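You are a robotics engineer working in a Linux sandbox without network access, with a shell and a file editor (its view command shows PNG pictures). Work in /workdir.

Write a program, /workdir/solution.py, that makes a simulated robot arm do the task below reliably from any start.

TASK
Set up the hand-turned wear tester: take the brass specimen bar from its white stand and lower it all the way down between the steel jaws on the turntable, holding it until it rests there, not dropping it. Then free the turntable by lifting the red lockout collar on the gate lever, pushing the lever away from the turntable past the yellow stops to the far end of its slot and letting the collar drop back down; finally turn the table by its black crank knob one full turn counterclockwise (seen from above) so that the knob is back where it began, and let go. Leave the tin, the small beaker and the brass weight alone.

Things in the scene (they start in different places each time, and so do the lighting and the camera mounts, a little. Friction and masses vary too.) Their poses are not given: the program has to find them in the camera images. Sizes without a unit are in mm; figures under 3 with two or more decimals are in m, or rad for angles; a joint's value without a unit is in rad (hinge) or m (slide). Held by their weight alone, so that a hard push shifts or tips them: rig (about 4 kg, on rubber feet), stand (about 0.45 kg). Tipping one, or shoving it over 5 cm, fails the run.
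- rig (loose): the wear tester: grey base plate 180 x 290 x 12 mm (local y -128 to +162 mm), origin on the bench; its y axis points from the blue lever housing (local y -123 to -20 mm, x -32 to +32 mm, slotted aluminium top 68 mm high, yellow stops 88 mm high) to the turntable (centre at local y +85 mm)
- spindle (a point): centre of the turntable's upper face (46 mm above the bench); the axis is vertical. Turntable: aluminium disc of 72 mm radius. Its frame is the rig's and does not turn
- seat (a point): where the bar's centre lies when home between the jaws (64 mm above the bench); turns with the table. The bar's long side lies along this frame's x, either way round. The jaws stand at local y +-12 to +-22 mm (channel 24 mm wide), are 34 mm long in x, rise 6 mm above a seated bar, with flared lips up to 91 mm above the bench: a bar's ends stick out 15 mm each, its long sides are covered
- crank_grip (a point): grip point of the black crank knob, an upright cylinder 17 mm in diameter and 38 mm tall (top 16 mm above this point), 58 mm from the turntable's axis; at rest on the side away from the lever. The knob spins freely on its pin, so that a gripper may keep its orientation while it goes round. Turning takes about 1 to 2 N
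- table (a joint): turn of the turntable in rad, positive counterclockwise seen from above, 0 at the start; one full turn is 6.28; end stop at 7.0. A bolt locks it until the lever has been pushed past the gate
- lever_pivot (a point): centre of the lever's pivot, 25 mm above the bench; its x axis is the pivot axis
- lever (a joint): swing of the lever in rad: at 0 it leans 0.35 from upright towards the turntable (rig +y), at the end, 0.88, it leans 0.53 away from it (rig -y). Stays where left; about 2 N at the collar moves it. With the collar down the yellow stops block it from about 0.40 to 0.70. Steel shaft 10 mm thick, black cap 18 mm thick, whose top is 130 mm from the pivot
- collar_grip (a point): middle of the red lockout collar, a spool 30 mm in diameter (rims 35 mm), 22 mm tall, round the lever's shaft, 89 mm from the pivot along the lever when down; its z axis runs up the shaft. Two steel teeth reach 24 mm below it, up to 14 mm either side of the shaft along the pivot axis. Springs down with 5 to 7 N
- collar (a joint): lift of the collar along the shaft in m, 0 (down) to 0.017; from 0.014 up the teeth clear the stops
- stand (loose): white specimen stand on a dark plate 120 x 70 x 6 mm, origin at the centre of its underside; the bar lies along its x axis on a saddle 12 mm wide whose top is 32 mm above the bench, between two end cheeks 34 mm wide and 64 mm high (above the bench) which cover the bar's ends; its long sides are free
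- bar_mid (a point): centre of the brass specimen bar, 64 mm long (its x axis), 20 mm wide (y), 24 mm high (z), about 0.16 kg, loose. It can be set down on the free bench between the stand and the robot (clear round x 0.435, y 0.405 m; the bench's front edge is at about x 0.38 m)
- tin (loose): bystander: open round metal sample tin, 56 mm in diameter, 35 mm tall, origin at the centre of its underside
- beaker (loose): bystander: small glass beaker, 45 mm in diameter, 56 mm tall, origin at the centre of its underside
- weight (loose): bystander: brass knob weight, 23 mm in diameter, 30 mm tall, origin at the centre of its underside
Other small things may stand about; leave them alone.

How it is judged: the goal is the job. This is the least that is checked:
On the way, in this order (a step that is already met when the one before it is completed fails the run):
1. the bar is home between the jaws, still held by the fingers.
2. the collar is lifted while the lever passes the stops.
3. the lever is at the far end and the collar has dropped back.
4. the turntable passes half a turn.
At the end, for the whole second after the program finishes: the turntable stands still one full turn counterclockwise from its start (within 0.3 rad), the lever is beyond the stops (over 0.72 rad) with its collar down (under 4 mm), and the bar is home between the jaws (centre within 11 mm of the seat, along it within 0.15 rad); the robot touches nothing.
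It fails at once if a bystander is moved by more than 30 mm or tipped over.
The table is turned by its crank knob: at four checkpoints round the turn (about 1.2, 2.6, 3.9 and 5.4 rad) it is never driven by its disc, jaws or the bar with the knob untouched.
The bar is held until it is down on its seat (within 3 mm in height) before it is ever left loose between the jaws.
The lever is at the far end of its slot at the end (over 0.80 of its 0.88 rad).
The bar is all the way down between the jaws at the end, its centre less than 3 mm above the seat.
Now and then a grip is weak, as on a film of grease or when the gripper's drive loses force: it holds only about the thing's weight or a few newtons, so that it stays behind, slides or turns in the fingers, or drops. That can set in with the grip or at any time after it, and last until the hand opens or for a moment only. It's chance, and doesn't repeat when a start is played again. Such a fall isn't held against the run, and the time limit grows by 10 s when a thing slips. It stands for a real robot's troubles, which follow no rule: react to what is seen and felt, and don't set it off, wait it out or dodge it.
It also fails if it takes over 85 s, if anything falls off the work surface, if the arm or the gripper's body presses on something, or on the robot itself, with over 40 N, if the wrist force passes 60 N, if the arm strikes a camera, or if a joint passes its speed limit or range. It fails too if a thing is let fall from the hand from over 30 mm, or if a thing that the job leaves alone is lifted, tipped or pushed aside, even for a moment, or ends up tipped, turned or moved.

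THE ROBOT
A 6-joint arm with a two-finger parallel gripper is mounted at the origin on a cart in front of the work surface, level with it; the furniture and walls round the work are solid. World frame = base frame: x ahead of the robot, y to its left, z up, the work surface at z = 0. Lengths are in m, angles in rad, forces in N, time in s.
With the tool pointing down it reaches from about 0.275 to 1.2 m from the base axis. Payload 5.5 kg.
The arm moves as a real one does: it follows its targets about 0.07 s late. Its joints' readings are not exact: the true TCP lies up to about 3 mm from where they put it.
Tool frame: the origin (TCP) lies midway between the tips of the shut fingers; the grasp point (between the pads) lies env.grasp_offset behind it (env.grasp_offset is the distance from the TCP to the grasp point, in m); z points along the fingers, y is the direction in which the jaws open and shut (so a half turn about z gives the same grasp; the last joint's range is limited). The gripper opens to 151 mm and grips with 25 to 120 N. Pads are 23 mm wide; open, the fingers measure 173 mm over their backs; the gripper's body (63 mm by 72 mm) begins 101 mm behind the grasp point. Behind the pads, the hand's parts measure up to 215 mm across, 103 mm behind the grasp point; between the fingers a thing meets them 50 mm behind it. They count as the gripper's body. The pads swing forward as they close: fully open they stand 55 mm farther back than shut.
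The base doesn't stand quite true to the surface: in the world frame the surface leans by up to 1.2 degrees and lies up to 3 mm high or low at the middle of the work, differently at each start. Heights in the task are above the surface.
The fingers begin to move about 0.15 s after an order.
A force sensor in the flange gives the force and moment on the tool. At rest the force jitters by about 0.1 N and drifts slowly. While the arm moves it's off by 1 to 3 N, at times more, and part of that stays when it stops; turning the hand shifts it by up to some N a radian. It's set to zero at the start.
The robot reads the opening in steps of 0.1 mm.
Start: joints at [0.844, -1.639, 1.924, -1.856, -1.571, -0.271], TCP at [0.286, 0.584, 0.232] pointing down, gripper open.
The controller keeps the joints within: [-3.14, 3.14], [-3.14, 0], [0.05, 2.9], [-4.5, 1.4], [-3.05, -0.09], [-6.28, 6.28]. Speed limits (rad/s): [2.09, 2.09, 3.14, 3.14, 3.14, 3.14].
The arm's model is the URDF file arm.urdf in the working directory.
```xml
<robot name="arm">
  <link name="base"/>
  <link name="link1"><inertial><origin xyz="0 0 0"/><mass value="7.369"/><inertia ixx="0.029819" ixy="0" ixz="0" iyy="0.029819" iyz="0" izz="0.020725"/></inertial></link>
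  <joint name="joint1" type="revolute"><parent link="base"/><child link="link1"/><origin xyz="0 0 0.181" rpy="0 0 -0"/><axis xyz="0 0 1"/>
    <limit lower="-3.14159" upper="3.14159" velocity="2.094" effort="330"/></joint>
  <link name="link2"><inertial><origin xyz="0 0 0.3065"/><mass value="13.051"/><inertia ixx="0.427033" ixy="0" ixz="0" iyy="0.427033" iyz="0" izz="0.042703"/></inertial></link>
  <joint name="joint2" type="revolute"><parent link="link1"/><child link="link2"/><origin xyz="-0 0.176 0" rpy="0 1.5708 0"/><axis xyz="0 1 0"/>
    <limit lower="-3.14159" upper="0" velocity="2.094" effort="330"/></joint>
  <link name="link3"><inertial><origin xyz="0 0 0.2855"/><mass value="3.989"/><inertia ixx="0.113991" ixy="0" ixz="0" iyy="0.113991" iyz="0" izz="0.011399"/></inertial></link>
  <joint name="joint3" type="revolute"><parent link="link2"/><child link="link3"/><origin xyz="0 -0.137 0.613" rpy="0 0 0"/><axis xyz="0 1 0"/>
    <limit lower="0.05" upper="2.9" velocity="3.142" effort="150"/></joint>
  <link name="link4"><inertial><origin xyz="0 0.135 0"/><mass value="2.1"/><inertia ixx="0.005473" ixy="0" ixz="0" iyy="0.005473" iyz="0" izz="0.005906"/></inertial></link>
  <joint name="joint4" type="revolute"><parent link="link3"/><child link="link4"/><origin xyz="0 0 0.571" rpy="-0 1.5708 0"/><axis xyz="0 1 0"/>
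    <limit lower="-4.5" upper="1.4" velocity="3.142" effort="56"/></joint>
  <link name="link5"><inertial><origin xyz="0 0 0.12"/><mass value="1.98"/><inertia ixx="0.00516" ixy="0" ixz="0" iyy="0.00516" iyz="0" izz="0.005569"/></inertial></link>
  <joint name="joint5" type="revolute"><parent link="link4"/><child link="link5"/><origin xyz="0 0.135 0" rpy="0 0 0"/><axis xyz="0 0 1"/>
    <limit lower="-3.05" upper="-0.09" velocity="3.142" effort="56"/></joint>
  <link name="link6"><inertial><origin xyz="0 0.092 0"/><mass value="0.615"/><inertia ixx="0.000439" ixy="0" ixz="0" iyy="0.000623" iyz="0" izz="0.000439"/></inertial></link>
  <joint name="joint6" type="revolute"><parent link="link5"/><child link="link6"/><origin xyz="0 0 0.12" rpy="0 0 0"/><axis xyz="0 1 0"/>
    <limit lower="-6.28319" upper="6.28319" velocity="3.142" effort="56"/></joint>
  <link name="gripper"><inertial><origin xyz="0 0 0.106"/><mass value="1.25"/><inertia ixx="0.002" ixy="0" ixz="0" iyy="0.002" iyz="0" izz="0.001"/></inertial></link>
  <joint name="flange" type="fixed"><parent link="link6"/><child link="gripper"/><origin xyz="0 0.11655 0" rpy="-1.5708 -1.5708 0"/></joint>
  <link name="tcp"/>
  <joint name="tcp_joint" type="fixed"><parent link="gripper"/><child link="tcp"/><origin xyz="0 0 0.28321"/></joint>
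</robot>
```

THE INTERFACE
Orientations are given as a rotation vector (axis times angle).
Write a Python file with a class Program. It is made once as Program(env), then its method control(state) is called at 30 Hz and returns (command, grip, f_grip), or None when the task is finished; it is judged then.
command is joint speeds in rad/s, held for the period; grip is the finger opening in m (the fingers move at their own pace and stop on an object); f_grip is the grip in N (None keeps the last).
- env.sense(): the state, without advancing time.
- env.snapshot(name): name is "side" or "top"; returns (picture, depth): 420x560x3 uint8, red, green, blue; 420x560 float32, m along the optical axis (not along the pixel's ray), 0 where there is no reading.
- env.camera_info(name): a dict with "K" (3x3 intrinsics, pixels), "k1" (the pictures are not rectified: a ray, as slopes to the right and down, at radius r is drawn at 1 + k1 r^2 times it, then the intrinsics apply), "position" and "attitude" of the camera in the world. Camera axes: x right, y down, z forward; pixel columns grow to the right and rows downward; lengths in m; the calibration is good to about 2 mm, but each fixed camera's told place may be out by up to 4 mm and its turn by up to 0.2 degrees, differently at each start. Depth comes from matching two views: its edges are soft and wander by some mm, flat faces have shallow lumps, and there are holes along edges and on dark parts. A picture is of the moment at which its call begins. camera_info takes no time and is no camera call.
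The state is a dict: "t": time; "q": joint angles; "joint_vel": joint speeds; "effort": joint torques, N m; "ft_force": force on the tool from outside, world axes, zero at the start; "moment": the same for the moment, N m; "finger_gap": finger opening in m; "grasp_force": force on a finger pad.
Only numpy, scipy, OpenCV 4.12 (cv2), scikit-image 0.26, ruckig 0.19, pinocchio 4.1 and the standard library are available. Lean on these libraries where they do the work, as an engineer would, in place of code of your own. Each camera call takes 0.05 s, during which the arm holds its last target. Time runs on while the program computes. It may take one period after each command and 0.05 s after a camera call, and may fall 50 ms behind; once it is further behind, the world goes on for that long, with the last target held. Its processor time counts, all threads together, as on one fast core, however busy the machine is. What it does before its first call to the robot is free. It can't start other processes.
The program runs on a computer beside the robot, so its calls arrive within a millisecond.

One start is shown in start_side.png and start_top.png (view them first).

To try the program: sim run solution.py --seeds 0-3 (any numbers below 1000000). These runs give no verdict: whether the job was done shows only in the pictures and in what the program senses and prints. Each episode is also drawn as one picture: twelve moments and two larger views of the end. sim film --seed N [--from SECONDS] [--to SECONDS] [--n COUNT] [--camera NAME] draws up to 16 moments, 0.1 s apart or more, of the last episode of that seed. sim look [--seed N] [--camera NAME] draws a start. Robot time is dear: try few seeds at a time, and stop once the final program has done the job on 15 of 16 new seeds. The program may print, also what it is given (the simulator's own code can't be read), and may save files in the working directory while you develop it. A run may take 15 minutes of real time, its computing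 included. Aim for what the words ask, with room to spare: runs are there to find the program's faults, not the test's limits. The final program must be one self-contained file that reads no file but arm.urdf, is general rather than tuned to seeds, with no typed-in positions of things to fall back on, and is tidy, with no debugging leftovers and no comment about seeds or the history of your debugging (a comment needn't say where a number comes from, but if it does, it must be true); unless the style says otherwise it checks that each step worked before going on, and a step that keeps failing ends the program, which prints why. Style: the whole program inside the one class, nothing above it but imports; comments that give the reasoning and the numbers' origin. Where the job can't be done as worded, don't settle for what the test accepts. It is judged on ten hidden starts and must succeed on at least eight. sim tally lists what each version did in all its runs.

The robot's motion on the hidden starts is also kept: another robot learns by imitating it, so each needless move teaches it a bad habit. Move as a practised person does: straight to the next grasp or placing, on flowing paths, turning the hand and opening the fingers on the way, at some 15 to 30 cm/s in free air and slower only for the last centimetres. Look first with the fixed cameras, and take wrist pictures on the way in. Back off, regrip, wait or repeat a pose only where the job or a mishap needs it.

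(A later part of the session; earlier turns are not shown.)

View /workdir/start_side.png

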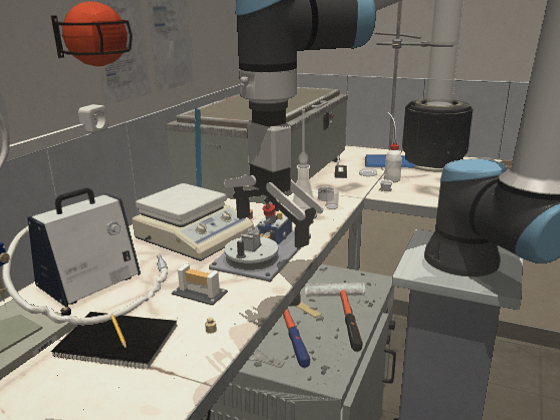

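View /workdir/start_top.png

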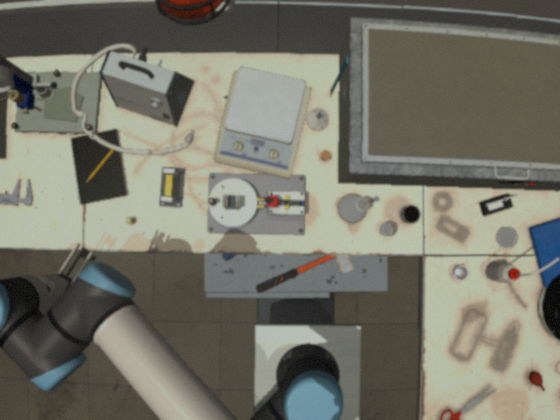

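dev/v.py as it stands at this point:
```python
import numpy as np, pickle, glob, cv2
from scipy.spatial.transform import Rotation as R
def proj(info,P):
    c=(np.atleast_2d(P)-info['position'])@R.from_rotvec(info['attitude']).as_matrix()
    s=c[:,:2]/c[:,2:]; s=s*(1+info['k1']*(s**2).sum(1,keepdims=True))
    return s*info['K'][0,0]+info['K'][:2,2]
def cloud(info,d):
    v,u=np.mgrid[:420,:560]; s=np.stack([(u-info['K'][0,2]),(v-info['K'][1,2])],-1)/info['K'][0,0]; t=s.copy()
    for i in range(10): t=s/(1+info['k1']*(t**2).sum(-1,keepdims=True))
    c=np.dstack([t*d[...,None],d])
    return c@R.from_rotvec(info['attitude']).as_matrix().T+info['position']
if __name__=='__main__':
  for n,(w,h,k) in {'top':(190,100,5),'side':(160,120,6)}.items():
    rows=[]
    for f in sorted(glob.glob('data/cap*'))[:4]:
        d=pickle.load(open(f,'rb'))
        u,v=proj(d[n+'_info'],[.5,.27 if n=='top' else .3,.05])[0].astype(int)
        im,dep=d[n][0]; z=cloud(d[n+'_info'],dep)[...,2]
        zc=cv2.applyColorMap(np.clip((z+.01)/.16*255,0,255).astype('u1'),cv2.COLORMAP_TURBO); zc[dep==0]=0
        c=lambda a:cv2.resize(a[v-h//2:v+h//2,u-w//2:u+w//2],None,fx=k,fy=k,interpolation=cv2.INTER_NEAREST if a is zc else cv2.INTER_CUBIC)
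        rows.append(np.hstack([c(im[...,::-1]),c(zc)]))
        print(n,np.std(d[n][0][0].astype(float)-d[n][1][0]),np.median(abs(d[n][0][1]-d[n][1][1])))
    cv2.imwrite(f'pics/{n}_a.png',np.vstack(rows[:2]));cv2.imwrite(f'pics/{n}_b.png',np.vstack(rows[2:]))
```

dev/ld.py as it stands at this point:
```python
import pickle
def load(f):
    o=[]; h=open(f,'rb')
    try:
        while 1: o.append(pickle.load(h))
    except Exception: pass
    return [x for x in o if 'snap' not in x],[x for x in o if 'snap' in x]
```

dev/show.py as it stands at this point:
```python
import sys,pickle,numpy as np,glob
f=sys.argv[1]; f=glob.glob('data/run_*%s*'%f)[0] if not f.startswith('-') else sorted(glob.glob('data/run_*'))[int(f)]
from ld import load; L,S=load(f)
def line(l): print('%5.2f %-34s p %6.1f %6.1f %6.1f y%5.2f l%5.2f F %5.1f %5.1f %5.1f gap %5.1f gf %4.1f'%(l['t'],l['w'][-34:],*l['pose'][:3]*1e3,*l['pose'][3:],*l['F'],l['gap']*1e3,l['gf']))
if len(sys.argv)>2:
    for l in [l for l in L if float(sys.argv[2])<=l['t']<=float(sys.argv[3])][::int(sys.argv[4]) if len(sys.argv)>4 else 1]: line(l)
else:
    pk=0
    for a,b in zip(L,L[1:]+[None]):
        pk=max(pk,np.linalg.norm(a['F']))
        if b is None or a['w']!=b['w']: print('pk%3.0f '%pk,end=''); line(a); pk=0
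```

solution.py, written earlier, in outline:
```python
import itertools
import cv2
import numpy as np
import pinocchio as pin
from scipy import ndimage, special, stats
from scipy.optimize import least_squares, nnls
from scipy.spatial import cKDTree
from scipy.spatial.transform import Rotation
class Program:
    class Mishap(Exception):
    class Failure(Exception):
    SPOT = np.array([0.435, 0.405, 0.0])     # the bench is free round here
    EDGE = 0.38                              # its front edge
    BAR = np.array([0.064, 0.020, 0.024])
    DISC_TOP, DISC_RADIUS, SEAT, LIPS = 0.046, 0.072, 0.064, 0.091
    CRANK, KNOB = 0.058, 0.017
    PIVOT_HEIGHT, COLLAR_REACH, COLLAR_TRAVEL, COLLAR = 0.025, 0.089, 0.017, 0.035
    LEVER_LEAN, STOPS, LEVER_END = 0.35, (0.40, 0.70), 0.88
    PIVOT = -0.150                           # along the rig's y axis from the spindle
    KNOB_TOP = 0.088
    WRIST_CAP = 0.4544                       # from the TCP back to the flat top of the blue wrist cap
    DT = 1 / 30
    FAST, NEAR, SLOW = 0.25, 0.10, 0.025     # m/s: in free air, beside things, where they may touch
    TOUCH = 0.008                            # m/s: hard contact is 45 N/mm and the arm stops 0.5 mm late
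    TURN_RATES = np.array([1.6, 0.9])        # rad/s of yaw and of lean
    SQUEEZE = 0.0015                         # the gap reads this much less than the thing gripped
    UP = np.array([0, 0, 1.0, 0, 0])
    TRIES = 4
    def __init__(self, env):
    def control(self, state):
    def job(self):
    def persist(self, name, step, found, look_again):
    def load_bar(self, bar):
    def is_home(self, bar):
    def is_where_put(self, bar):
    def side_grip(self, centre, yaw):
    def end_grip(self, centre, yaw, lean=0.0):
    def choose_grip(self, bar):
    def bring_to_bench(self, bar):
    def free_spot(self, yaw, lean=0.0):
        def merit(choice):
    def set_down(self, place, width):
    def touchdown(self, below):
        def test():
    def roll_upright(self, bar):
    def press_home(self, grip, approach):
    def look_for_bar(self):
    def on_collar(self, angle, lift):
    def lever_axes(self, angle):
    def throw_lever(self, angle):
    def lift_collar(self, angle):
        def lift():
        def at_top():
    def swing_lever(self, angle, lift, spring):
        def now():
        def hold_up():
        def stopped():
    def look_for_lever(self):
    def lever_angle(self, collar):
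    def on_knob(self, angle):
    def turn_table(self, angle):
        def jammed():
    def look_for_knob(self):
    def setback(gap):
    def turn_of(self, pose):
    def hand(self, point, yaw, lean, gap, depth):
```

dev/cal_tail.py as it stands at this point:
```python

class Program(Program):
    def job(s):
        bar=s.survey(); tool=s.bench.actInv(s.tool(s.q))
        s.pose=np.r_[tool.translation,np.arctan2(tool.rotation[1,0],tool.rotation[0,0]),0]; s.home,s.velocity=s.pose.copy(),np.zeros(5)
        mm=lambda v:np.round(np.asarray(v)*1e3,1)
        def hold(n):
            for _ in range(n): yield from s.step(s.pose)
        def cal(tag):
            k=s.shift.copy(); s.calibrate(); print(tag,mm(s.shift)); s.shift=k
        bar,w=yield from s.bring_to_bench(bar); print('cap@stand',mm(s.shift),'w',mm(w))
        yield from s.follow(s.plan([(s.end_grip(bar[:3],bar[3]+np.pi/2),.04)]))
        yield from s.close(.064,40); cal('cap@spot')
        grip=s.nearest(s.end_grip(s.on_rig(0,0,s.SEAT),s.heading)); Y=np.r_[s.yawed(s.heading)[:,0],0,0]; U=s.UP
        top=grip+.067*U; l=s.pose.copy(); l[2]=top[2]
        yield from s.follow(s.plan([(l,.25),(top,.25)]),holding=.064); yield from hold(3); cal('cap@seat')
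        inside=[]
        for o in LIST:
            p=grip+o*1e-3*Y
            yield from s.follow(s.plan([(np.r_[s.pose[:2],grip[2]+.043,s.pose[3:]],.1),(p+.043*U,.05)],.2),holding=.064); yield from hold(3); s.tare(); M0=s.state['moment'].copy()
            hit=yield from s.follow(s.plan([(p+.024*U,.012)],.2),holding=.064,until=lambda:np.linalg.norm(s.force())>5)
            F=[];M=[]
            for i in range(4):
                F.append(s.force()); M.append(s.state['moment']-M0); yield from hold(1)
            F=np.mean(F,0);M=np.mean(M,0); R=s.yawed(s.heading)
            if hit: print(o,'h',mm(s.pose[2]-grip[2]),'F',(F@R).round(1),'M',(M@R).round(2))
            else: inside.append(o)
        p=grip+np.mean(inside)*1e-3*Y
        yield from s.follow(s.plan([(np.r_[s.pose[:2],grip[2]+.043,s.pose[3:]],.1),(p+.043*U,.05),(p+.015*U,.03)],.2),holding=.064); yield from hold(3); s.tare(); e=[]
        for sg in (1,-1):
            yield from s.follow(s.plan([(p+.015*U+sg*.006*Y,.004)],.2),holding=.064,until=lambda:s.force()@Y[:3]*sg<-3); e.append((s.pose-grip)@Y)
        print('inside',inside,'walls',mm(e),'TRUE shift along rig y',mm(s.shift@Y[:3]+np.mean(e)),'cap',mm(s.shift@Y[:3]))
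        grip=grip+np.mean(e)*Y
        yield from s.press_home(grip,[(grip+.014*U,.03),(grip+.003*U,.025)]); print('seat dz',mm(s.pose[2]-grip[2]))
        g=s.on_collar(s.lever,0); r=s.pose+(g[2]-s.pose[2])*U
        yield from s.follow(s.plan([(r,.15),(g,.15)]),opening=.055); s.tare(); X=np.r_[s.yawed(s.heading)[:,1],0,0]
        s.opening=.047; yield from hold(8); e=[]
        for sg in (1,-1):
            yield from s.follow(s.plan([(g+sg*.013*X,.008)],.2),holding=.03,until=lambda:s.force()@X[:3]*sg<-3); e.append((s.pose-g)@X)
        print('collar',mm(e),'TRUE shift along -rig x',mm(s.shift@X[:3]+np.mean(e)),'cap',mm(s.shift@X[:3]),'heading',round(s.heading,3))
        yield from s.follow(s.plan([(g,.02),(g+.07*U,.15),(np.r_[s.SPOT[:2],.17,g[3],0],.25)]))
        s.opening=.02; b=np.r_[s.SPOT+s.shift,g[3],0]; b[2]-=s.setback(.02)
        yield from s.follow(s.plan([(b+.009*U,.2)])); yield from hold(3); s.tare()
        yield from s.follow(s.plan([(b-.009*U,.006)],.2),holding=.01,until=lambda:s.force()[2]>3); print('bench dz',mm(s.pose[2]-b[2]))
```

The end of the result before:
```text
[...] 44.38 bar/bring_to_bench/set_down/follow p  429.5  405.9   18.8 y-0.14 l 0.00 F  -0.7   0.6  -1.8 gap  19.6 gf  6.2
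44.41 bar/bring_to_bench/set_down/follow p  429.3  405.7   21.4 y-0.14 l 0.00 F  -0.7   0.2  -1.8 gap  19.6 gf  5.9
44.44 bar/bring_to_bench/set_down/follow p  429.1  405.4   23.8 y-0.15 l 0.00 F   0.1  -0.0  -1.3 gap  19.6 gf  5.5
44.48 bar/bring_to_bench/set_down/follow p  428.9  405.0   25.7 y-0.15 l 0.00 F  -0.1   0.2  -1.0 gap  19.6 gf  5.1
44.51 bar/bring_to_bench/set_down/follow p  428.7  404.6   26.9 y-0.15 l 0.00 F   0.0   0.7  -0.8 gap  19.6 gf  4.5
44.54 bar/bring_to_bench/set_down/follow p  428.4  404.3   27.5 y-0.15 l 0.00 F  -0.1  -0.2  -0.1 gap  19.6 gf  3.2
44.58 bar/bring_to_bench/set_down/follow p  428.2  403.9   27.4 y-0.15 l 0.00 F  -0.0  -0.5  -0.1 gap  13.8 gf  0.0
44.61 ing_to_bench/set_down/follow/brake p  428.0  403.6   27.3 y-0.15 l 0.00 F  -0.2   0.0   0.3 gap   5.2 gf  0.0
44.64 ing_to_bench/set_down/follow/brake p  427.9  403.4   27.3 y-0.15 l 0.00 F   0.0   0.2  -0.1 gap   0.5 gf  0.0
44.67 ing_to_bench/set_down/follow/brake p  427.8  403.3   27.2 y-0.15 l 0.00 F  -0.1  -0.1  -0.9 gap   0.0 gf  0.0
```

```bash
cd /workdir; python3 - <<'E'
t=open('dev/cal_tail.py').read()
a=t.index("        bar,w=yield"); b=t.index("        inside=[]")
body=t[a:b].replace("; yield from hold(3); cal('cap@seat')","; yield from hold(3); cal('cap@seat'); return grip,Y,U")
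t=t[:a]+"        def first(bar):\n"+''.join('    '+l+'\n' for l in body.splitlines())+"        grip,Y,U=yield from s.persist('x',first,bar,s.look_for_bar)\n"+t[b:]
open('dev/cal_tail.py','w').write(t)
E
(cat dev/logged.py; echo "LIST=[-9,-7,-5,-3,-1,1,3,5]"; cat dev/cal_tail.py) > dev/cal.py; sim run dev/cal.py --seeds 1-3
```

```text
seed 1: ran (38.93 s, 0.16 s of it while the program computed)
  peaks (forces smoothed over 0.04 s; joint_speed as a share of its limit): {'wrist_N': 16.48, 'joint_speed': 0.51}
  printed:
    713180
    3.9 s, x: it slipped out of the fingers.
    cap@stand [ 2.8 -1.3  3.1] w 19.9
    cap@spot [ 2.8 -1.8  2.1]
    cap@seat [ 3.6 -2.4  2.3]
    -9 h 36.8 F [ 4.9 -0.5  0.4] M [-0.06 -2.14 -0.05]
    -7 h 36.4 F [-0.   0.5  2.2] M [0.01 0.04 0.01]
    1 h 36.8 F [-0.3 -0.1  0.9] M [ 0.02 -0.05 -0.01]
    3 h 38.8 F [-4.7 -0.   1.7] M [-0.07  1.64  0.04]
    5 h 41.6 F [-3.4 -0.7  1.2] M [-0.05  1.69  0.03]
    inside [-5, -3, -1] walls [-1.2 -5.8] TRUE shift along rig y -4.3 cap -0.8
    Stopped at 37.5 s: the bar stopped 7 mm above its seat.
    shift [ 2.8 -1.3  3.1] lever 0.064 spindle [0.494 0.243 0.046] 1.42
seed 2: ran (42.93 s, 0.14 s of it while the program computed)
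  peaks (forces smoothed over 0.04 s; joint_speed as a share of its limit): {'wrist_N': 15.71, 'joint_speed': 0.51}
  printed:
    371618
    cap@stand [0.2 0.1 1.6] w 20.1
    cap@spot [ 0.3 -1.3  2. ]
    cap@seat [ 0.3 -2.3  1.5]
    -9 h 34.0 F [ 4.1 -0.4  1.8] M [-0.14 -1.91 -0.01]
    -7 h 30.4 F [1.2 0.3 4. ] M [-0.06 -0.56  0.01]
    -5 h 30.4 F [ 0.2 -0.   4.8] M [0.03 0.11 0.01]
    1 h 30.4 F [-0.6 -0.5  3.6] M [ 0.05 -0.11 -0.01]
    3 h 30.4 F [-2.1 -0.2  5.4] M [-0.08  0.98  0.04]
    5 h 34.4 F [-3.9 -0.4  1. ] M [-0.13  1.71  0.04]
    inside [-3, -1] walls [ 0.2 -4.3] TRUE shift along rig y -1.9 cap 0.1
    seat dz 0.7
    collar [11.  -2.7] TRUE shift along -rig x 4.0 cap -0.2 heading 1.403
    bench dz -1.1
    shift [0.2 0.1 1.6] lever 0.102 spindle [0.505 0.212 0.046] 1.4
seed 3: ran (42.58 s, 0.13 s of it while the program computed)
  peaks (forces smoothed over 0.04 s; joint_speed as a share of its limit): {'wrist_N': 14.51, 'joint_speed': 0.51}
  printed:
    772353
    cap@stand [1.8 3.5 2.3] w 20.2
    cap@spot [2.5 3.3 2.1]
    cap@seat [2.9 2.8 0.2]
    -9 h 36.0 F [ 5.  -0.6  1.5] M [-0.09 -2.08  0.02]
    -7 h 32.4 F [4.3 0.3 2. ] M [-0.05 -1.63  0.03]
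    -5 h 30.0 F [-0.1  0.6  1.6] M [0.03 0.05 0.  ]
    -3 h 29.6 F [0.2 1.2 4.3] M [0.07 0.1  0.  ]
    3 h 30.0 F [ 0.2 -0.3  1.8] M [ 0.02 -0.04 -0.  ]
    5 h 30.8 F [-4.5 -0.2  2.1] M [-0.08  1.83 -0.  ]
    inside [-1, 1] walls [ 1.7 -2.8] TRUE shift along rig y 2.9 cap 3.5
    seat dz 0.1
    collar [ 9.7 -3.7] TRUE shift along -rig x 1.1 cap -1.9 heading 1.602
    bench dz -0.5
    shift [1.8 3.5 2.3] lever 0.01 spindle [0.476 0.206 0.046] 1.6
seed 1 drawn, picture: /workdir/pics/film_15_1.png
seed 2 drawn, picture: /workdir/pics/film_15_2.png
seed 3 drawn, picture: /workdir/pics/film_15_3.png
3 run
```

```bash
cd /workdir; cat > dev/t5.py <<'E'
import sys; sys.path.insert(0,'dev')
from v import *; from ld import load
rows=[]
for t in ('713180','371618','772353'):
    L,S=load(glob.glob('data/run_*%s*'%t)[0]); tops=[s for s in S if s['name']=='top']; r=[]
    for s in tops[-4:-1]:
        l=min(L,key=lambda l:abs(l['t']-s['t'])); u,v=proj(s['info'],l['pose'][:3])[0].astype(int)
        r.append(cv2.resize(s['snap'][0][v-40:v+40,u-50:u+50,::-1],None,fx=5,fy=5,interpolation=cv2.INTER_CUBIC))
    rows.append(np.hstack(r))
cv2.imwrite('pics/o.png',np.vstack(rows))
E
python3 dev/t5.py; python3 dev/show.py 713180 3.1 4 2;  python3 dev/show.py 713180 | head -12; python3 - <<'E'
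import sys,glob; sys.path.insert(0,'/workdir/dev')
from ld import load
L,S=load(glob.glob('/workdir/data/run_*713180*')[0])
print([(round(l['t'],2),round(l['gf']),round(l['gap']*1e3,1)) for l in L if 11<l['t']<37 and l['op']==0 and l['gf']<38])
E
```

View /workdir/pics/o.png

```text
 3.12 first/bring_to_bench/close         p  555.5  427.1   39.6 y 0.23 l 0.00 F  -2.2  -0.1   7.8 gap  19.7 gf  5.8
 3.19 first/bring_to_bench/close         p  555.5  427.1   39.6 y 0.23 l 0.00 F  -0.2  -0.3   2.1 gap  18.5 gf 24.7
 3.26 rst/bring_to_bench/set_down/follow p  555.5  427.1   39.6 y 0.23 l 0.00 F   0.0   0.0   0.0 gap  18.5 gf 25.0
 3.38 rst/bring_to_bench/set_down/follow p  555.5  427.1   40.1 y 0.23 l 0.00 F   0.0   0.0   0.0 gap  19.6 gf  8.3
 3.44 rst/bring_to_bench/set_down/follow p  555.5  427.1   42.1 y 0.23 l 0.00 F   0.0   0.0   0.0 gap  19.8 gf  3.4
 3.51 rst/bring_to_bench/set_down/follow p  555.5  427.1   46.4 y 0.23 l 0.00 F   0.0   0.0   0.0 gap  19.9 gf  2.9
 3.58 rst/bring_to_bench/set_down/follow p  555.5  427.1   53.3 y 0.23 l 0.00 F   0.0   0.0   0.0 gap  19.9 gf  2.7
 3.64 rst/bring_to_bench/set_down/follow p  555.5  427.1   62.2 y 0.23 l 0.00 F   0.0   0.0   0.0 gap  19.8 gf  2.3
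 3.71 rst/bring_to_bench/set_down/follow p  555.2  427.1   71.9 y 0.23 l 0.00 F   0.0   0.0   0.0 gap  19.5 gf  0.0
 3.77 ing_to_bench/set_down/follow/brake p  554.9  427.0   78.6 y 0.23 l 0.00 F  -0.0   0.4   1.1 gap   3.0 gf  0.0
 3.84 ing_to_bench/set_down/follow/brake p  554.8  427.0   81.5 y 0.23 l 0.00 F  -0.4   0.1   2.6 gap   0.0 gf  0.0
 3.91 look_for_bar/let_go/release        p  554.8  427.0   81.5 y 0.23 l 0.00 F  -0.8  -0.2   3.3 gap   0.0 gf  0.0
 3.98 look_for_bar/let_go/release        p  554.8  427.0   81.5 y 0.23 l 0.00 F  -0.2  -0.1   2.0 gap   0.0 gf  0.0
pk  3  2.66 first/bring_to_bench/reach/follow  p  555.5  427.2   39.6 y 0.23 l 0.00 F  -0.3  -0.3  -0.0 gap  50.0 gf  0.0
pk  8  3.23 first/bring_to_bench/close         p  555.5  427.1   39.6 y 0.23 l 0.00 F   0.1  -0.2   2.5 gap  18.5 gf 25.0
pk  0  3.71 rst/bring_to_bench/set_down/follow p  555.2  427.1   71.9 y 0.23 l 0.00 F   0.0   0.0   0.0 gap  19.5 gf  0.0
pk  3  3.88 ing_to_bench/set_down/follow/brake p  554.8  427.0   81.5 y 0.23 l 0.00 F  -0.5   0.2   2.6 gap   0.0 gf  0.0
pk  3  4.28 look_for_bar/let_go/release        p  554.8  427.0   81.5 y 0.23 l 0.00 F  -0.2   0.1   1.3 gap  33.0 gf  0.0
pk  3  6.79 look_for_bar/follow                p  282.3  583.6  229.0 y 1.12 l 0.00 F   0.1   0.8  -0.5 gap  40.0 gf  0.0
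pk  3 10.01 first/bring_to_bench/reach/follow  p  557.6  430.2   42.2 y 0.23 l 0.00 F  -0.7  -0.9  -0.1 gap  50.0 gf  0.0
pk  7 10.57 first/bring_to_bench/close         p  557.6  430.2   42.2 y 0.23 l 0.00 F  -0.6   0.3   3.3 gap  18.4 gf 25.5
pk  2 13.29 rst/bring_to_bench/set_down/follow p  427.8  403.7    9.6 y-0.15 l 0.00 F   0.6  -0.6   0.2 gap  18.4 gf 25.0
pk 10 13.36 ring_to_bench/set_down/follow/halt p  427.8  403.7   10.2 y-0.15 l 0.00 F  -0.4  -1.4   9.8 gap  18.4 gf 26.1
pk  3 13.59 st/bring_to_bench/set_down/release p  427.8  403.7   10.2 y-0.15 l 0.00 F   0.8  -1.0   1.4 gap  24.8 gf  0.0
pk  2 15.03 first/follow                       p  427.8  403.7    2.3 y 1.42 l 0.00 F   0.4  -0.5  -0.4 gap  90.0 gf  0.0
[(11.03, 25, 18.4), (11.06, 25, 18.4), (11.09, 25, 18.4), (11.12, 25, 18.4), (11.16, 25, 18.4), (11.19, 25, 18.4), (11.22, 25, 18.4), (11.26, 25, 18.4), (11.29, 25, 18.4), (11.32, 25, 18.4), (11.36, 25, 18.4), (11.39, 25, 18.4), (11.43, 25, 18.4), (11.46, 25, 18.4), (11.49, 25, 18.4), (11.53, 25, 18.4), (11.56, 25, 18.4), (11.59, 25, 18.4), (11.62, 25, 18.4), (11.66, 25, 18.4), (11.69, 25, 18.4), (11.72, 25, 18.4), (11.76, 25, 18.4), (11.79, 25, 18.4), (11.82, 25, 18.4), (11.86, 25, 18.4), (11.89, 25, 18.4), (11.93, 25, 18.4), (11.96, 25, 18.4), (11.99, 25, 18.4), (12.03, 25, 18.4), (12.06, 25, 18.4), (12.09, 25, 18.4), (12.12, 25, 18.4), (12.16, 25, 18.4), (12.19, 25, 18.4), (12.22, 25, 18.4), (12.26, 25, 18.4), (12.29, 25, 18.4), (12.32, 25, 18.4), (12.36, 25, 18.4), (12.39, 25, 18.4), (12.43, 25, 18.4), (12.46, 25, 18.4), (12.49, 25, 18.4), (12.53, 25, 18.4), (12.56, 25, 18.4), (12.59, 25, 18.4), (12.62, 25, 18.4), (12.66, 25, 18.4), (12.69, 25, 18.4), (12.72, 25, 18.4), (12.76, 25, 18.4), (12.79, 25, 18.4), (12.82, 25, 18.4), (12.86, 25, 18.4), (12.89, 25, 18.4), (12.93, 25, 18.4), (12.96, 25, 18.4), (12.99, 25, 18.4), (13.03, 25, 18.4), (13.06, 25, 18.4), (13.09, 25, 18.4), (13.12, 25, 18.4), (13.16, 25, 18.4), (13.19, 25, 18.4), (13.22, 25, 18.4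), (13.26, 25, 18.4), (13.29, 25, 18.4), (13.32, 26, 18.4), (13.36, 26, 18.4), (15.46, 22, 63.2), (17.07, 16, 63.6), (17.11, 10, 63.7)]
```

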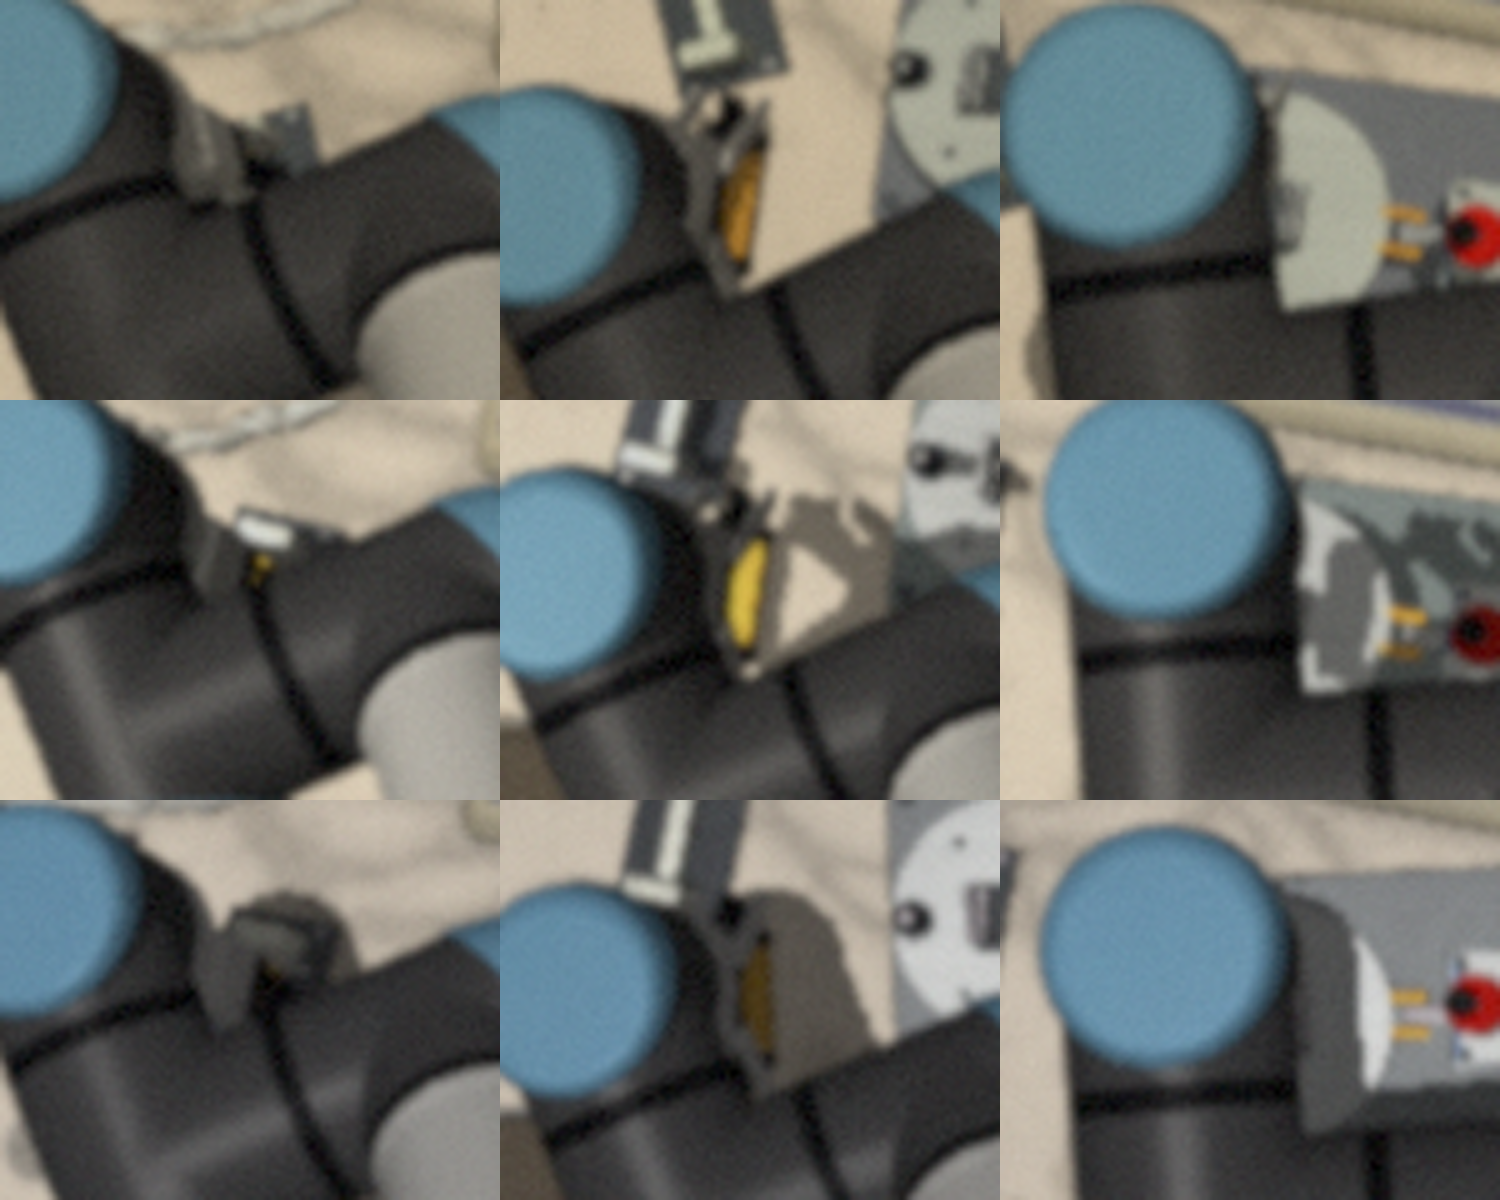

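```bash
cd /workdir; cat > dev/t6.py <<'E'
import sys,glob; sys.path.insert(0,'dev'); sys.path.insert(0,'.')
from ld import load
from solution import *
np.set_printoptions(precision=1,suppress=True,linewidth=200)
def mk(S,L):
    class E:
        cur={s['name']:s for s in S[:2]}
        def sense(s): return dict(q=L[0]['q'],finger_gap=.15)
        def snapshot(s,n): return s.cur[n]['snap']
        def camera_info(s,n): return s.cur[n]['info']
    p=Program(E()); p.bar0=p.survey(); return p
def fit(self,brass,guess,weight):
        top = guess[:3] + [0, 0, self.BAR[2] / 2]
        grid = np.dstack([*np.mgrid[-0.048:0.049:0.002, -0.028:0.029:0.002], np.zeros((49, 29))])
        grid = grid @ self.yawed(guess[3]).T
        w=self.sample(weight,top+grid).ravel()>.5
        seen = np.maximum(self.sample(brass, top + grid).ravel(), 0)[w]; grid=grid.reshape(-1,3)[w]
        sight = self.cameras["top"]["at"] - top
        foot = sight * [1, 1, 0] / sight[2] * self.BAR[2]
        def misfit(u,out=0):
            faces = []
            for part in (0, 0.5, 1):
                p = (grid - [u[0], u[1], 0] - part * foot) @ self.yawed(guess[3])
                faces.append(special.ndtr((self.BAR[:2] / 2 - abs(p[:, :2])) / SIG).prod(1))
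            basis = np.c_[faces[0], np.max(faces, 0) - faces[0]]
            a=nnls(basis, seen)[0]
            return a if out else basis @ a - seen
        f = least_squares(misfit, [0,0])
        return f.x, round(2*f.cost/(seen@seen),3), misfit(f.x,1)
if __name__=='__main__':
  for t,truth in (('713180',(-4.3,None)),('371618',(-1.9,4.)),('772353',(2.9,1.1))):
    L,S=load(glob.glob('data/run_*%s*'%t)[0]); p=mk(S,L); s=[s for s in S if s['name']=='top'][-3]
    l=min(L,key=lambda l:abs(l['t']-s['t'])); pic,dep=s['snap']; r,g,b=cv2.split(pic.astype('f4')); C=p.cloud('top',dep); print(t,truth)
    for SIG in (.0025,.003):
      for k in (1,3,5):
        w=1-cv2.dilate(((C[...,2]>.05)|(dep==0)&False).astype('f4'),np.ones((k,k)))
        g=np.r_[l['pose'][:2]-l['shift'][:2],.012,p.heading-np.pi/2]; u,e,a=fit(p,r-p.tint*b,g,w)
        print('  ',SIG,k,(np.r_[l['shift'][:2]-u,0]@p.yawed(p.heading))[:2]*1e3,e,a)
    R=p.yawed(p.heading)
    for i,l in enumerate(L):
        if l['w']=='follow/halt' and L[i+1]['w']!=l['w'] and l['op']==0 and l['pose'][2]>.078:
            print('   hit',(l['pose'][:3]-p.spindle)@R[:,0]*1e3//.1/10,l['F']@R,((l['M']-L[i-8]['M'])@R)[1].round(2))
E
python3 dev/t6.py
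```

```text
713180 (-4.3, None)
   0.0025 1 [-3.6 -3.4] 0.037 [81.6  0. ]
   0.0025 3 [-4.1 -1.5] 0.02 [90.6  1.3]
   0.0025 5 [-4.5  1.2] 0.005 [100.    5.3]
   0.003 1 [-3.5 -3.6] 0.036 [83.1  0. ]
   0.003 3 [-4.1 -1.7] 0.021 [92.2  0. ]
   0.003 5 [-4.4  1.7] 0.007 [102.3   0. ]
371618 (-1.9, 4.0)
   0.0025 1 [-0.9  5.6] 0.013 [113.5   0. ]
   0.0025 3 [-2.   5.3] 0.003 [122.9  16.9]
   0.0025 5 [-1.7  4.2] 0.004 [119.8  13.4]
   0.003 1 [-0.9  5.7] 0.013 [115.6   0. ]
   0.003 3 [-1.6  5.5] 0.002 [124.7   2.4]
   0.003 5 [-1.5  4.2] 0.004 [123.9   2.2]
772353 (2.9, 1.1)
   0.0025 1 [6.  2.8] 0.101 [36.5  0. ]
   0.0025 3 [4.1 2.4] 0.02 [44.2  6.9]
   0.0025 5 [ 3.2 -0.9] 0.013 [47.  13.4]
   0.003 1 [6.1 2.9] 0.098 [37.1  0. ]
   0.003 3 [4.6 2.4] 0.02 [44.8  1.2]
   0.003 5 [ 3.8 -0.9] 0.013 [47.5  6.4]
```

```bash
cd /workdir; sed -i "s/l\['w'\]=='follow\/halt'/l['w'].endswith('halt')/; s/for SIG in (.0025,.003)/for SIG in (.0025,)/; s/for k in (1,3,5)/for k in (5,7)/" dev/t6.py; cat >> dev/t6.py <<'E'
    x,y=np.mgrid[.05:-.05:-.00025,.04:-.04:-.00025]; G=np.dstack([x,y,0*x])@p.yawed(g[3]).T+g[:3]+[0,0,.012]
    im=p.sample(pic,G)[...,::-1].copy(); w=1-cv2.dilate((C[...,2]>.05).astype('f4'),np.ones((5,5)))
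    im2=im.copy(); im2[p.sample(w,G)<.5,0]=200; OUT=globals().get('OUT',[])+[im,im2]
  cv2.imwrite('pics/o.png',np.hstack(OUT))
E
python3 dev/t6.py
```

View /workdir/pics/o.png

```text
713180 (-4.3, None)
   0.0025 5 [-4.5  1.2] 0.005 [100.    5.3]
   0.0025 7 [ -4.8 -16.8] 0.003 [105.4   7.9]
   hit -9.9 [ 5.6 -0.3  3.4] -2.32
   hit -7.9 [0.1 1.6 9.9] 0.05
   hit 0.1 [-1.   0.9  9.4] 0.1
   hit 2.1 [-5.9 -0.5  3.9] 2.22
   hit 4.1 [-4.9 -0.5  4.2] 2.34
371618 (-1.9, 4.0)
   0.0025 5 [-1.7  4.2] 0.004 [119.8  13.4]
   0.0025 7 [-1.6  8.1] 0.009 [121.7  11.3]
   hit -8.9 [ 5.2 -0.1  4.4] -2.32
   hit -6.9 [ 0.9  3.4 15.3] -0.41
   hit -4.9 [ 0.2  2.3 13. ] 0.2
   hit 1.1 [-1.4  1.6 12.5] 0.12
   hit 3.1 [-3.9  3.9 17.2] 1.47
   hit 5.1 [-5.4 -0.3  3.3] 2.27
Traceback (most recent call last):
  File "/workdir/dev/t6.py", line 41, in <module>
    if l['w'].endswith('halt') and L[i+1]['w']!=l['w'] and l['op']==0 and l['pose'][2]>.078:
                                   ~^^^^^
IndexError: list index out of range
```

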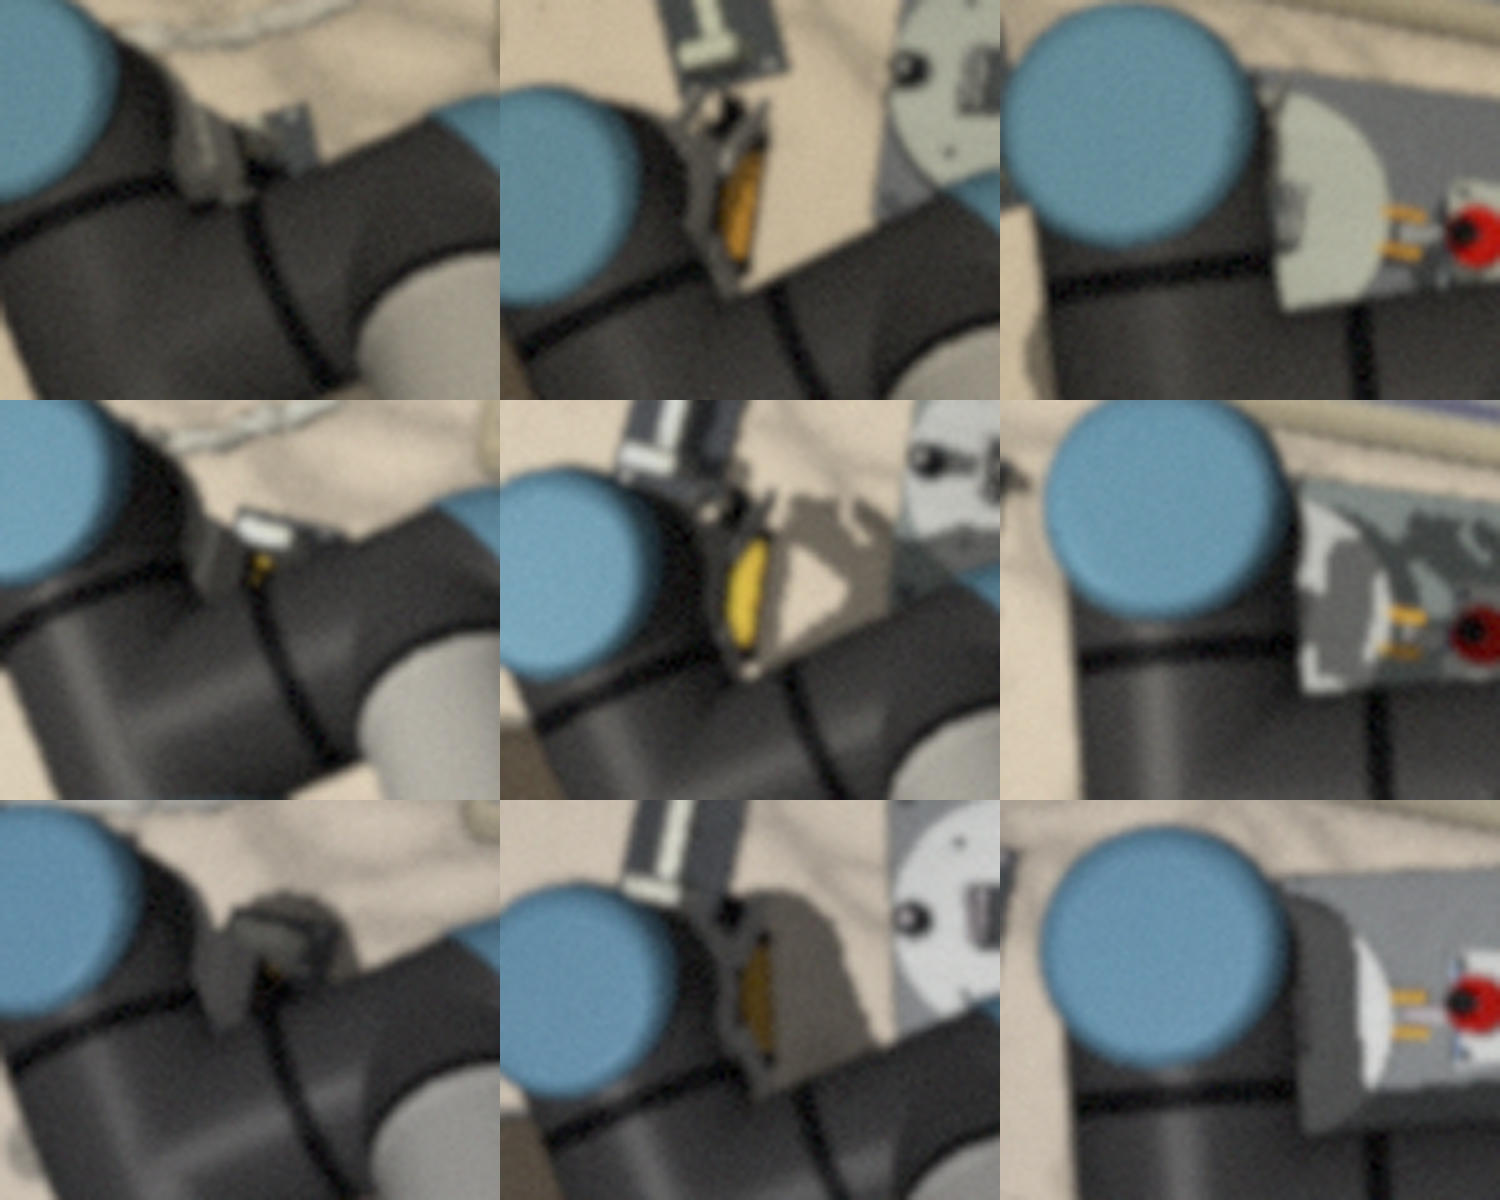

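```bash
cd /workdir; cat > dev/t7.py <<'E'
import sys; sys.path.insert(0,'dev')
import t6; from t6 import *
OUT=[]
for t,truth in (('713180',(-4.3,-1.6)),('371618',(-1.9,4.)),('772353',(2.9,1.1))):
    L,S=load(glob.glob('data/run_*%s*'%t)[0]); p=mk(S,L); s=[s for s in S if s['name']=='top'][-3]
    l=min(L,key=lambda l:abs(l['t']-s['t'])); pic,dep=s['snap']; r,g,b=cv2.split(pic.astype('f4')); print(t,truth)
    C=p.cloud('top',dep*0+1); at=p.cameras['top']['at']; C=at+(C-at)*((.024-at[2])/(C-at)[...,2:])
    t6.SIG=.0025
    for cut in (-.001,-.003,-.005,-.007):
        g=np.r_[l['pose'][:2]-l['shift'][:2],.012,p.heading-np.pi/2]
        for it in range(2):
            w=(((C-g[:3])@p.yawed(g[3])[:,1])<cut).astype('f4'); u,e,a=fit(p,r-p.tint*b,g,w); g[:2]+=u
        print('  ',cut,(np.r_[l['pose'][:2]-g[:2],0]@p.yawed(p.heading))[:2]*1e3,e,a)
    x,y=np.mgrid[.05:-.05:-.00025,.04:-.04:-.00025]; G=np.dstack([x,y,0*x])@p.yawed(g[3]).T+g[:3]+[0,0,.012]
    im=p.sample(pic,G)[...,::-1].copy(); cv2.rectangle(im,(120,72),(200,328),(0,255,0)); OUT+=[im]
cv2.imwrite('pics/o2.png',np.hstack(OUT))
E
python3 dev/t7.py
```

View /workdir/pics/o2.png

```text
713180 (-4.3, -1.6)
   -0.001 [-4.1 -2.9] 0.036 [87.6  2.1]
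   -0.003 [-4.4 -2.9] 0.027 [91.   4.6]
   -0.005 [-4.5 -2.8] 0.026 [92.2  5.9]
   -0.007 [-4.8 -2.6] 0.021 [96.2  8. ]
371618 (-1.9, 4.0)
   -0.001 [-1.7  6. ] 0.007 [117.8  12.9]
   -0.003 [-1.7  5.9] 0.006 [117.1  12.1]
   -0.005 [-1.6  6. ] 0.006 [116.5  11.7]
   -0.007 [-1.3  6. ] 0.008 [111.9   7.9]
772353 (2.9, 1.1)
   -0.001 [4.5 3.4] 0.049 [41.3  4.6]
   -0.003 [4.2 2.8] 0.022 [42.6  6.6]
   -0.005 [3.1 2.6] 0.015 [47.1 13.6]
   -0.007 [3.6 3.1] 0.024 [45.6 10.5]
```

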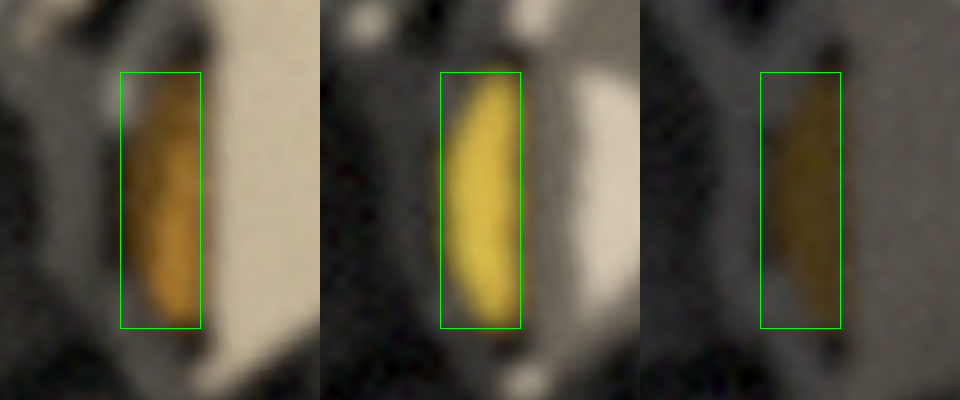

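```bash
cd /workdir; cat > dev/lev.py <<'E'
import sys; sys.path.insert(0,'dev')
from t6 import *
for t in sys.argv[1:]:
    L,S=load(glob.glob('data/run_*%s*'%t)[0]); p=mk(S,L); W=[l for l in L if 'swing' in l['w']]
    if not W: continue
    p.shift=W[0]['shift']; p.pose=W[0]['pose']; R=p.yawed(p.heading); out=[]
    for l in W[::5]+W[-1:]:
        a=p.lever+abs(l['pose'][4]-W[0]['pose'][4]); sh,on=p.lever_axes(a)
        out.append((a*100,(l['pose']-p.on_collar(a,0))[:3]@sh*1e3,-l['F']@sh,-l['F']@on,l['F']@R[:,1]))
    print(t,p.lever); print(np.array(out).T)
E
python3 dev/lev.py 263501 264151; python3 dev/show.py 264151 37 41.4 6
```

```text
263501 0.10209238534552753
[[10.2 14.  24.3 32.6 38.2 45.5 55.5 64.4 73.2 80.8 83.5 84.1 84.1]
 [19.  19.  18.9 18.4 18.  17.8 17.5 17.2 16.8 16.5 16.1 16.  16. ]
 [13.1  8.  14.  19.2 14.1 13.5 15.  17.1 14.5 17.5 15.6  9.7  7.8]
 [-1.   1.8  1.6 -0.4  0.3  1.1  0.7 -0.7  1.5  0.9  1.8 10.8 11.2]
 [ 5.5  6.2  3.7  1.8  2.   2.8  2.8  2.2  2.5  1.7  2.7  6.2  6.9]]
264151 0.010105594075495439
[[ 1.   4.8 15.1 24.1 31.4 38.6 45.1 54.4 63.7 70.7 77.8 82.6 83.  83. ]
 [18.2 18.2 18.2 17.7 17.3 17.  16.6 16.3 16.  15.5 15.1 14.7 14.6 14.6]
 [11.5  7.9 13.4 19.  16.2 16.1 16.5 14.5 17.5 19.5 17.2 16.4  7.1  7.1]
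 [-1.3  1.6 -0.2 -0.7  1.3  0.7  0.6  0.3 -0.6  1.1  1.9  0.2  8.7  8.7]
 [ 1.1  2.6  1.7 -2.3 -1.1 -0.2  0.3 -0.2 -2.  -1.5 -0.4 -0.2  2.8  2.8]]
37.01 turn_table/close                   p  475.8  267.9   65.5 y 4.74 l 0.00 F  -1.5  -0.6   6.1 gap  15.2 gf 24.6
37.21 turn_table/follow                  p  475.3  267.9   65.5 y 4.74 l 0.00 F  -0.2  -0.2   3.6 gap  14.8 gf 29.8
37.41 turn_table/follow                  p  467.9  267.1   65.5 y 4.74 l 0.00 F   2.7   1.7   1.2 gap  14.8 gf 29.7
37.61 turn_table/follow                  p  450.7  261.5   65.5 y 4.74 l 0.00 F   0.6   5.8  -0.7 gap  14.8 gf 29.7
37.81 turn_table/follow                  p  434.6  249.3   65.5 y 4.74 l 0.00 F  -4.2   9.3   2.8 gap  14.8 gf 29.9
38.01 turn_table/follow                  p  425.0  235.9   65.5 y 4.74 l 0.00 F  -7.9   7.2   5.7 gap  14.8 gf 30.4
38.21 turn_table/follow                  p  419.9  221.9   65.5 y 4.74 l 0.00 F  -8.8   4.8   6.5 gap  14.8 gf 30.5
38.41 turn_table/follow                  p  418.6  206.9   65.5 y 4.74 l 0.00 F  -9.9   3.1   6.1 gap  14.8 gf 30.5
38.61 turn_table/follow                  p  422.3  189.2   65.5 y 4.74 l 0.00 F  -8.6   0.2   4.5 gap  14.8 gf 30.4
38.81 turn_table/follow                  p  432.7  172.2   65.5 y 4.74 l 0.00 F  -7.9  -2.1   2.8 gap  14.8 gf 30.1
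39.01 turn_table/follow                  p  448.9  159.5   65.5 y 4.74 l 0.00 F  -6.1  -4.6   0.5 gap  14.8 gf 29.8
39.21 turn_table/follow                  p  468.6  153.3   65.5 y 4.74 l 0.00 F  -3.8  -5.3  -0.6 gap  14.8 gf 29.8
39.41 turn_table/follow                  p  489.3  154.5   65.5 y 4.74 l 0.00 F  -1.8  -5.0  -1.8 gap  14.8 gf 29.8
39.61 turn_table/follow                  p  508.2  162.9   65.5 y 4.74 l 0.00 F  -0.4  -4.4  -1.5 gap  14.8 gf 29.8
39.81 turn_table/follow                  p  522.8  177.5   65.5 y 4.74 l 0.00 F  -1.0  -3.0  -0.8 gap  14.8 gf 29.9
40.01 turn_table/follow                  p  531.4  196.3   65.5 y 4.74 l 0.00 F  -0.2  -2.2   1.5 gap  14.8 gf 30.1
40.21 turn_table/follow                  p  532.8  217.0   65.5 y 4.74 l 0.00 F  -1.1  -2.3   3.7 gap  14.8 gf 30.4
40.41 turn_table/follow                  p  526.7  236.9   65.5 y 4.74 l 0.00 F  -1.5  -2.5   5.6 gap  14.8 gf 30.7
40.61 turn_table/follow                  p  514.1  253.3   65.5 y 4.74 l 0.00 F  -2.3  -3.6   5.5 gap  14.8 gf 30.7
40.81 turn_table/follow                  p  496.5  264.1   65.5 y 4.74 l 0.00 F   0.2  -2.8   4.5 gap  14.8 gf 30.6
41.01 turn_table/follow                  p  479.8  268.0   65.5 y 4.74 l 0.00 F   0.6  -2.5   3.2 gap  14.8 gf 30.4
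41.21 turn_table/follow                  p  473.6  268.1   65.5 y 4.74 l 0.00 F   1.1  -2.8   2.4 gap  14.8 gf 30.4
```

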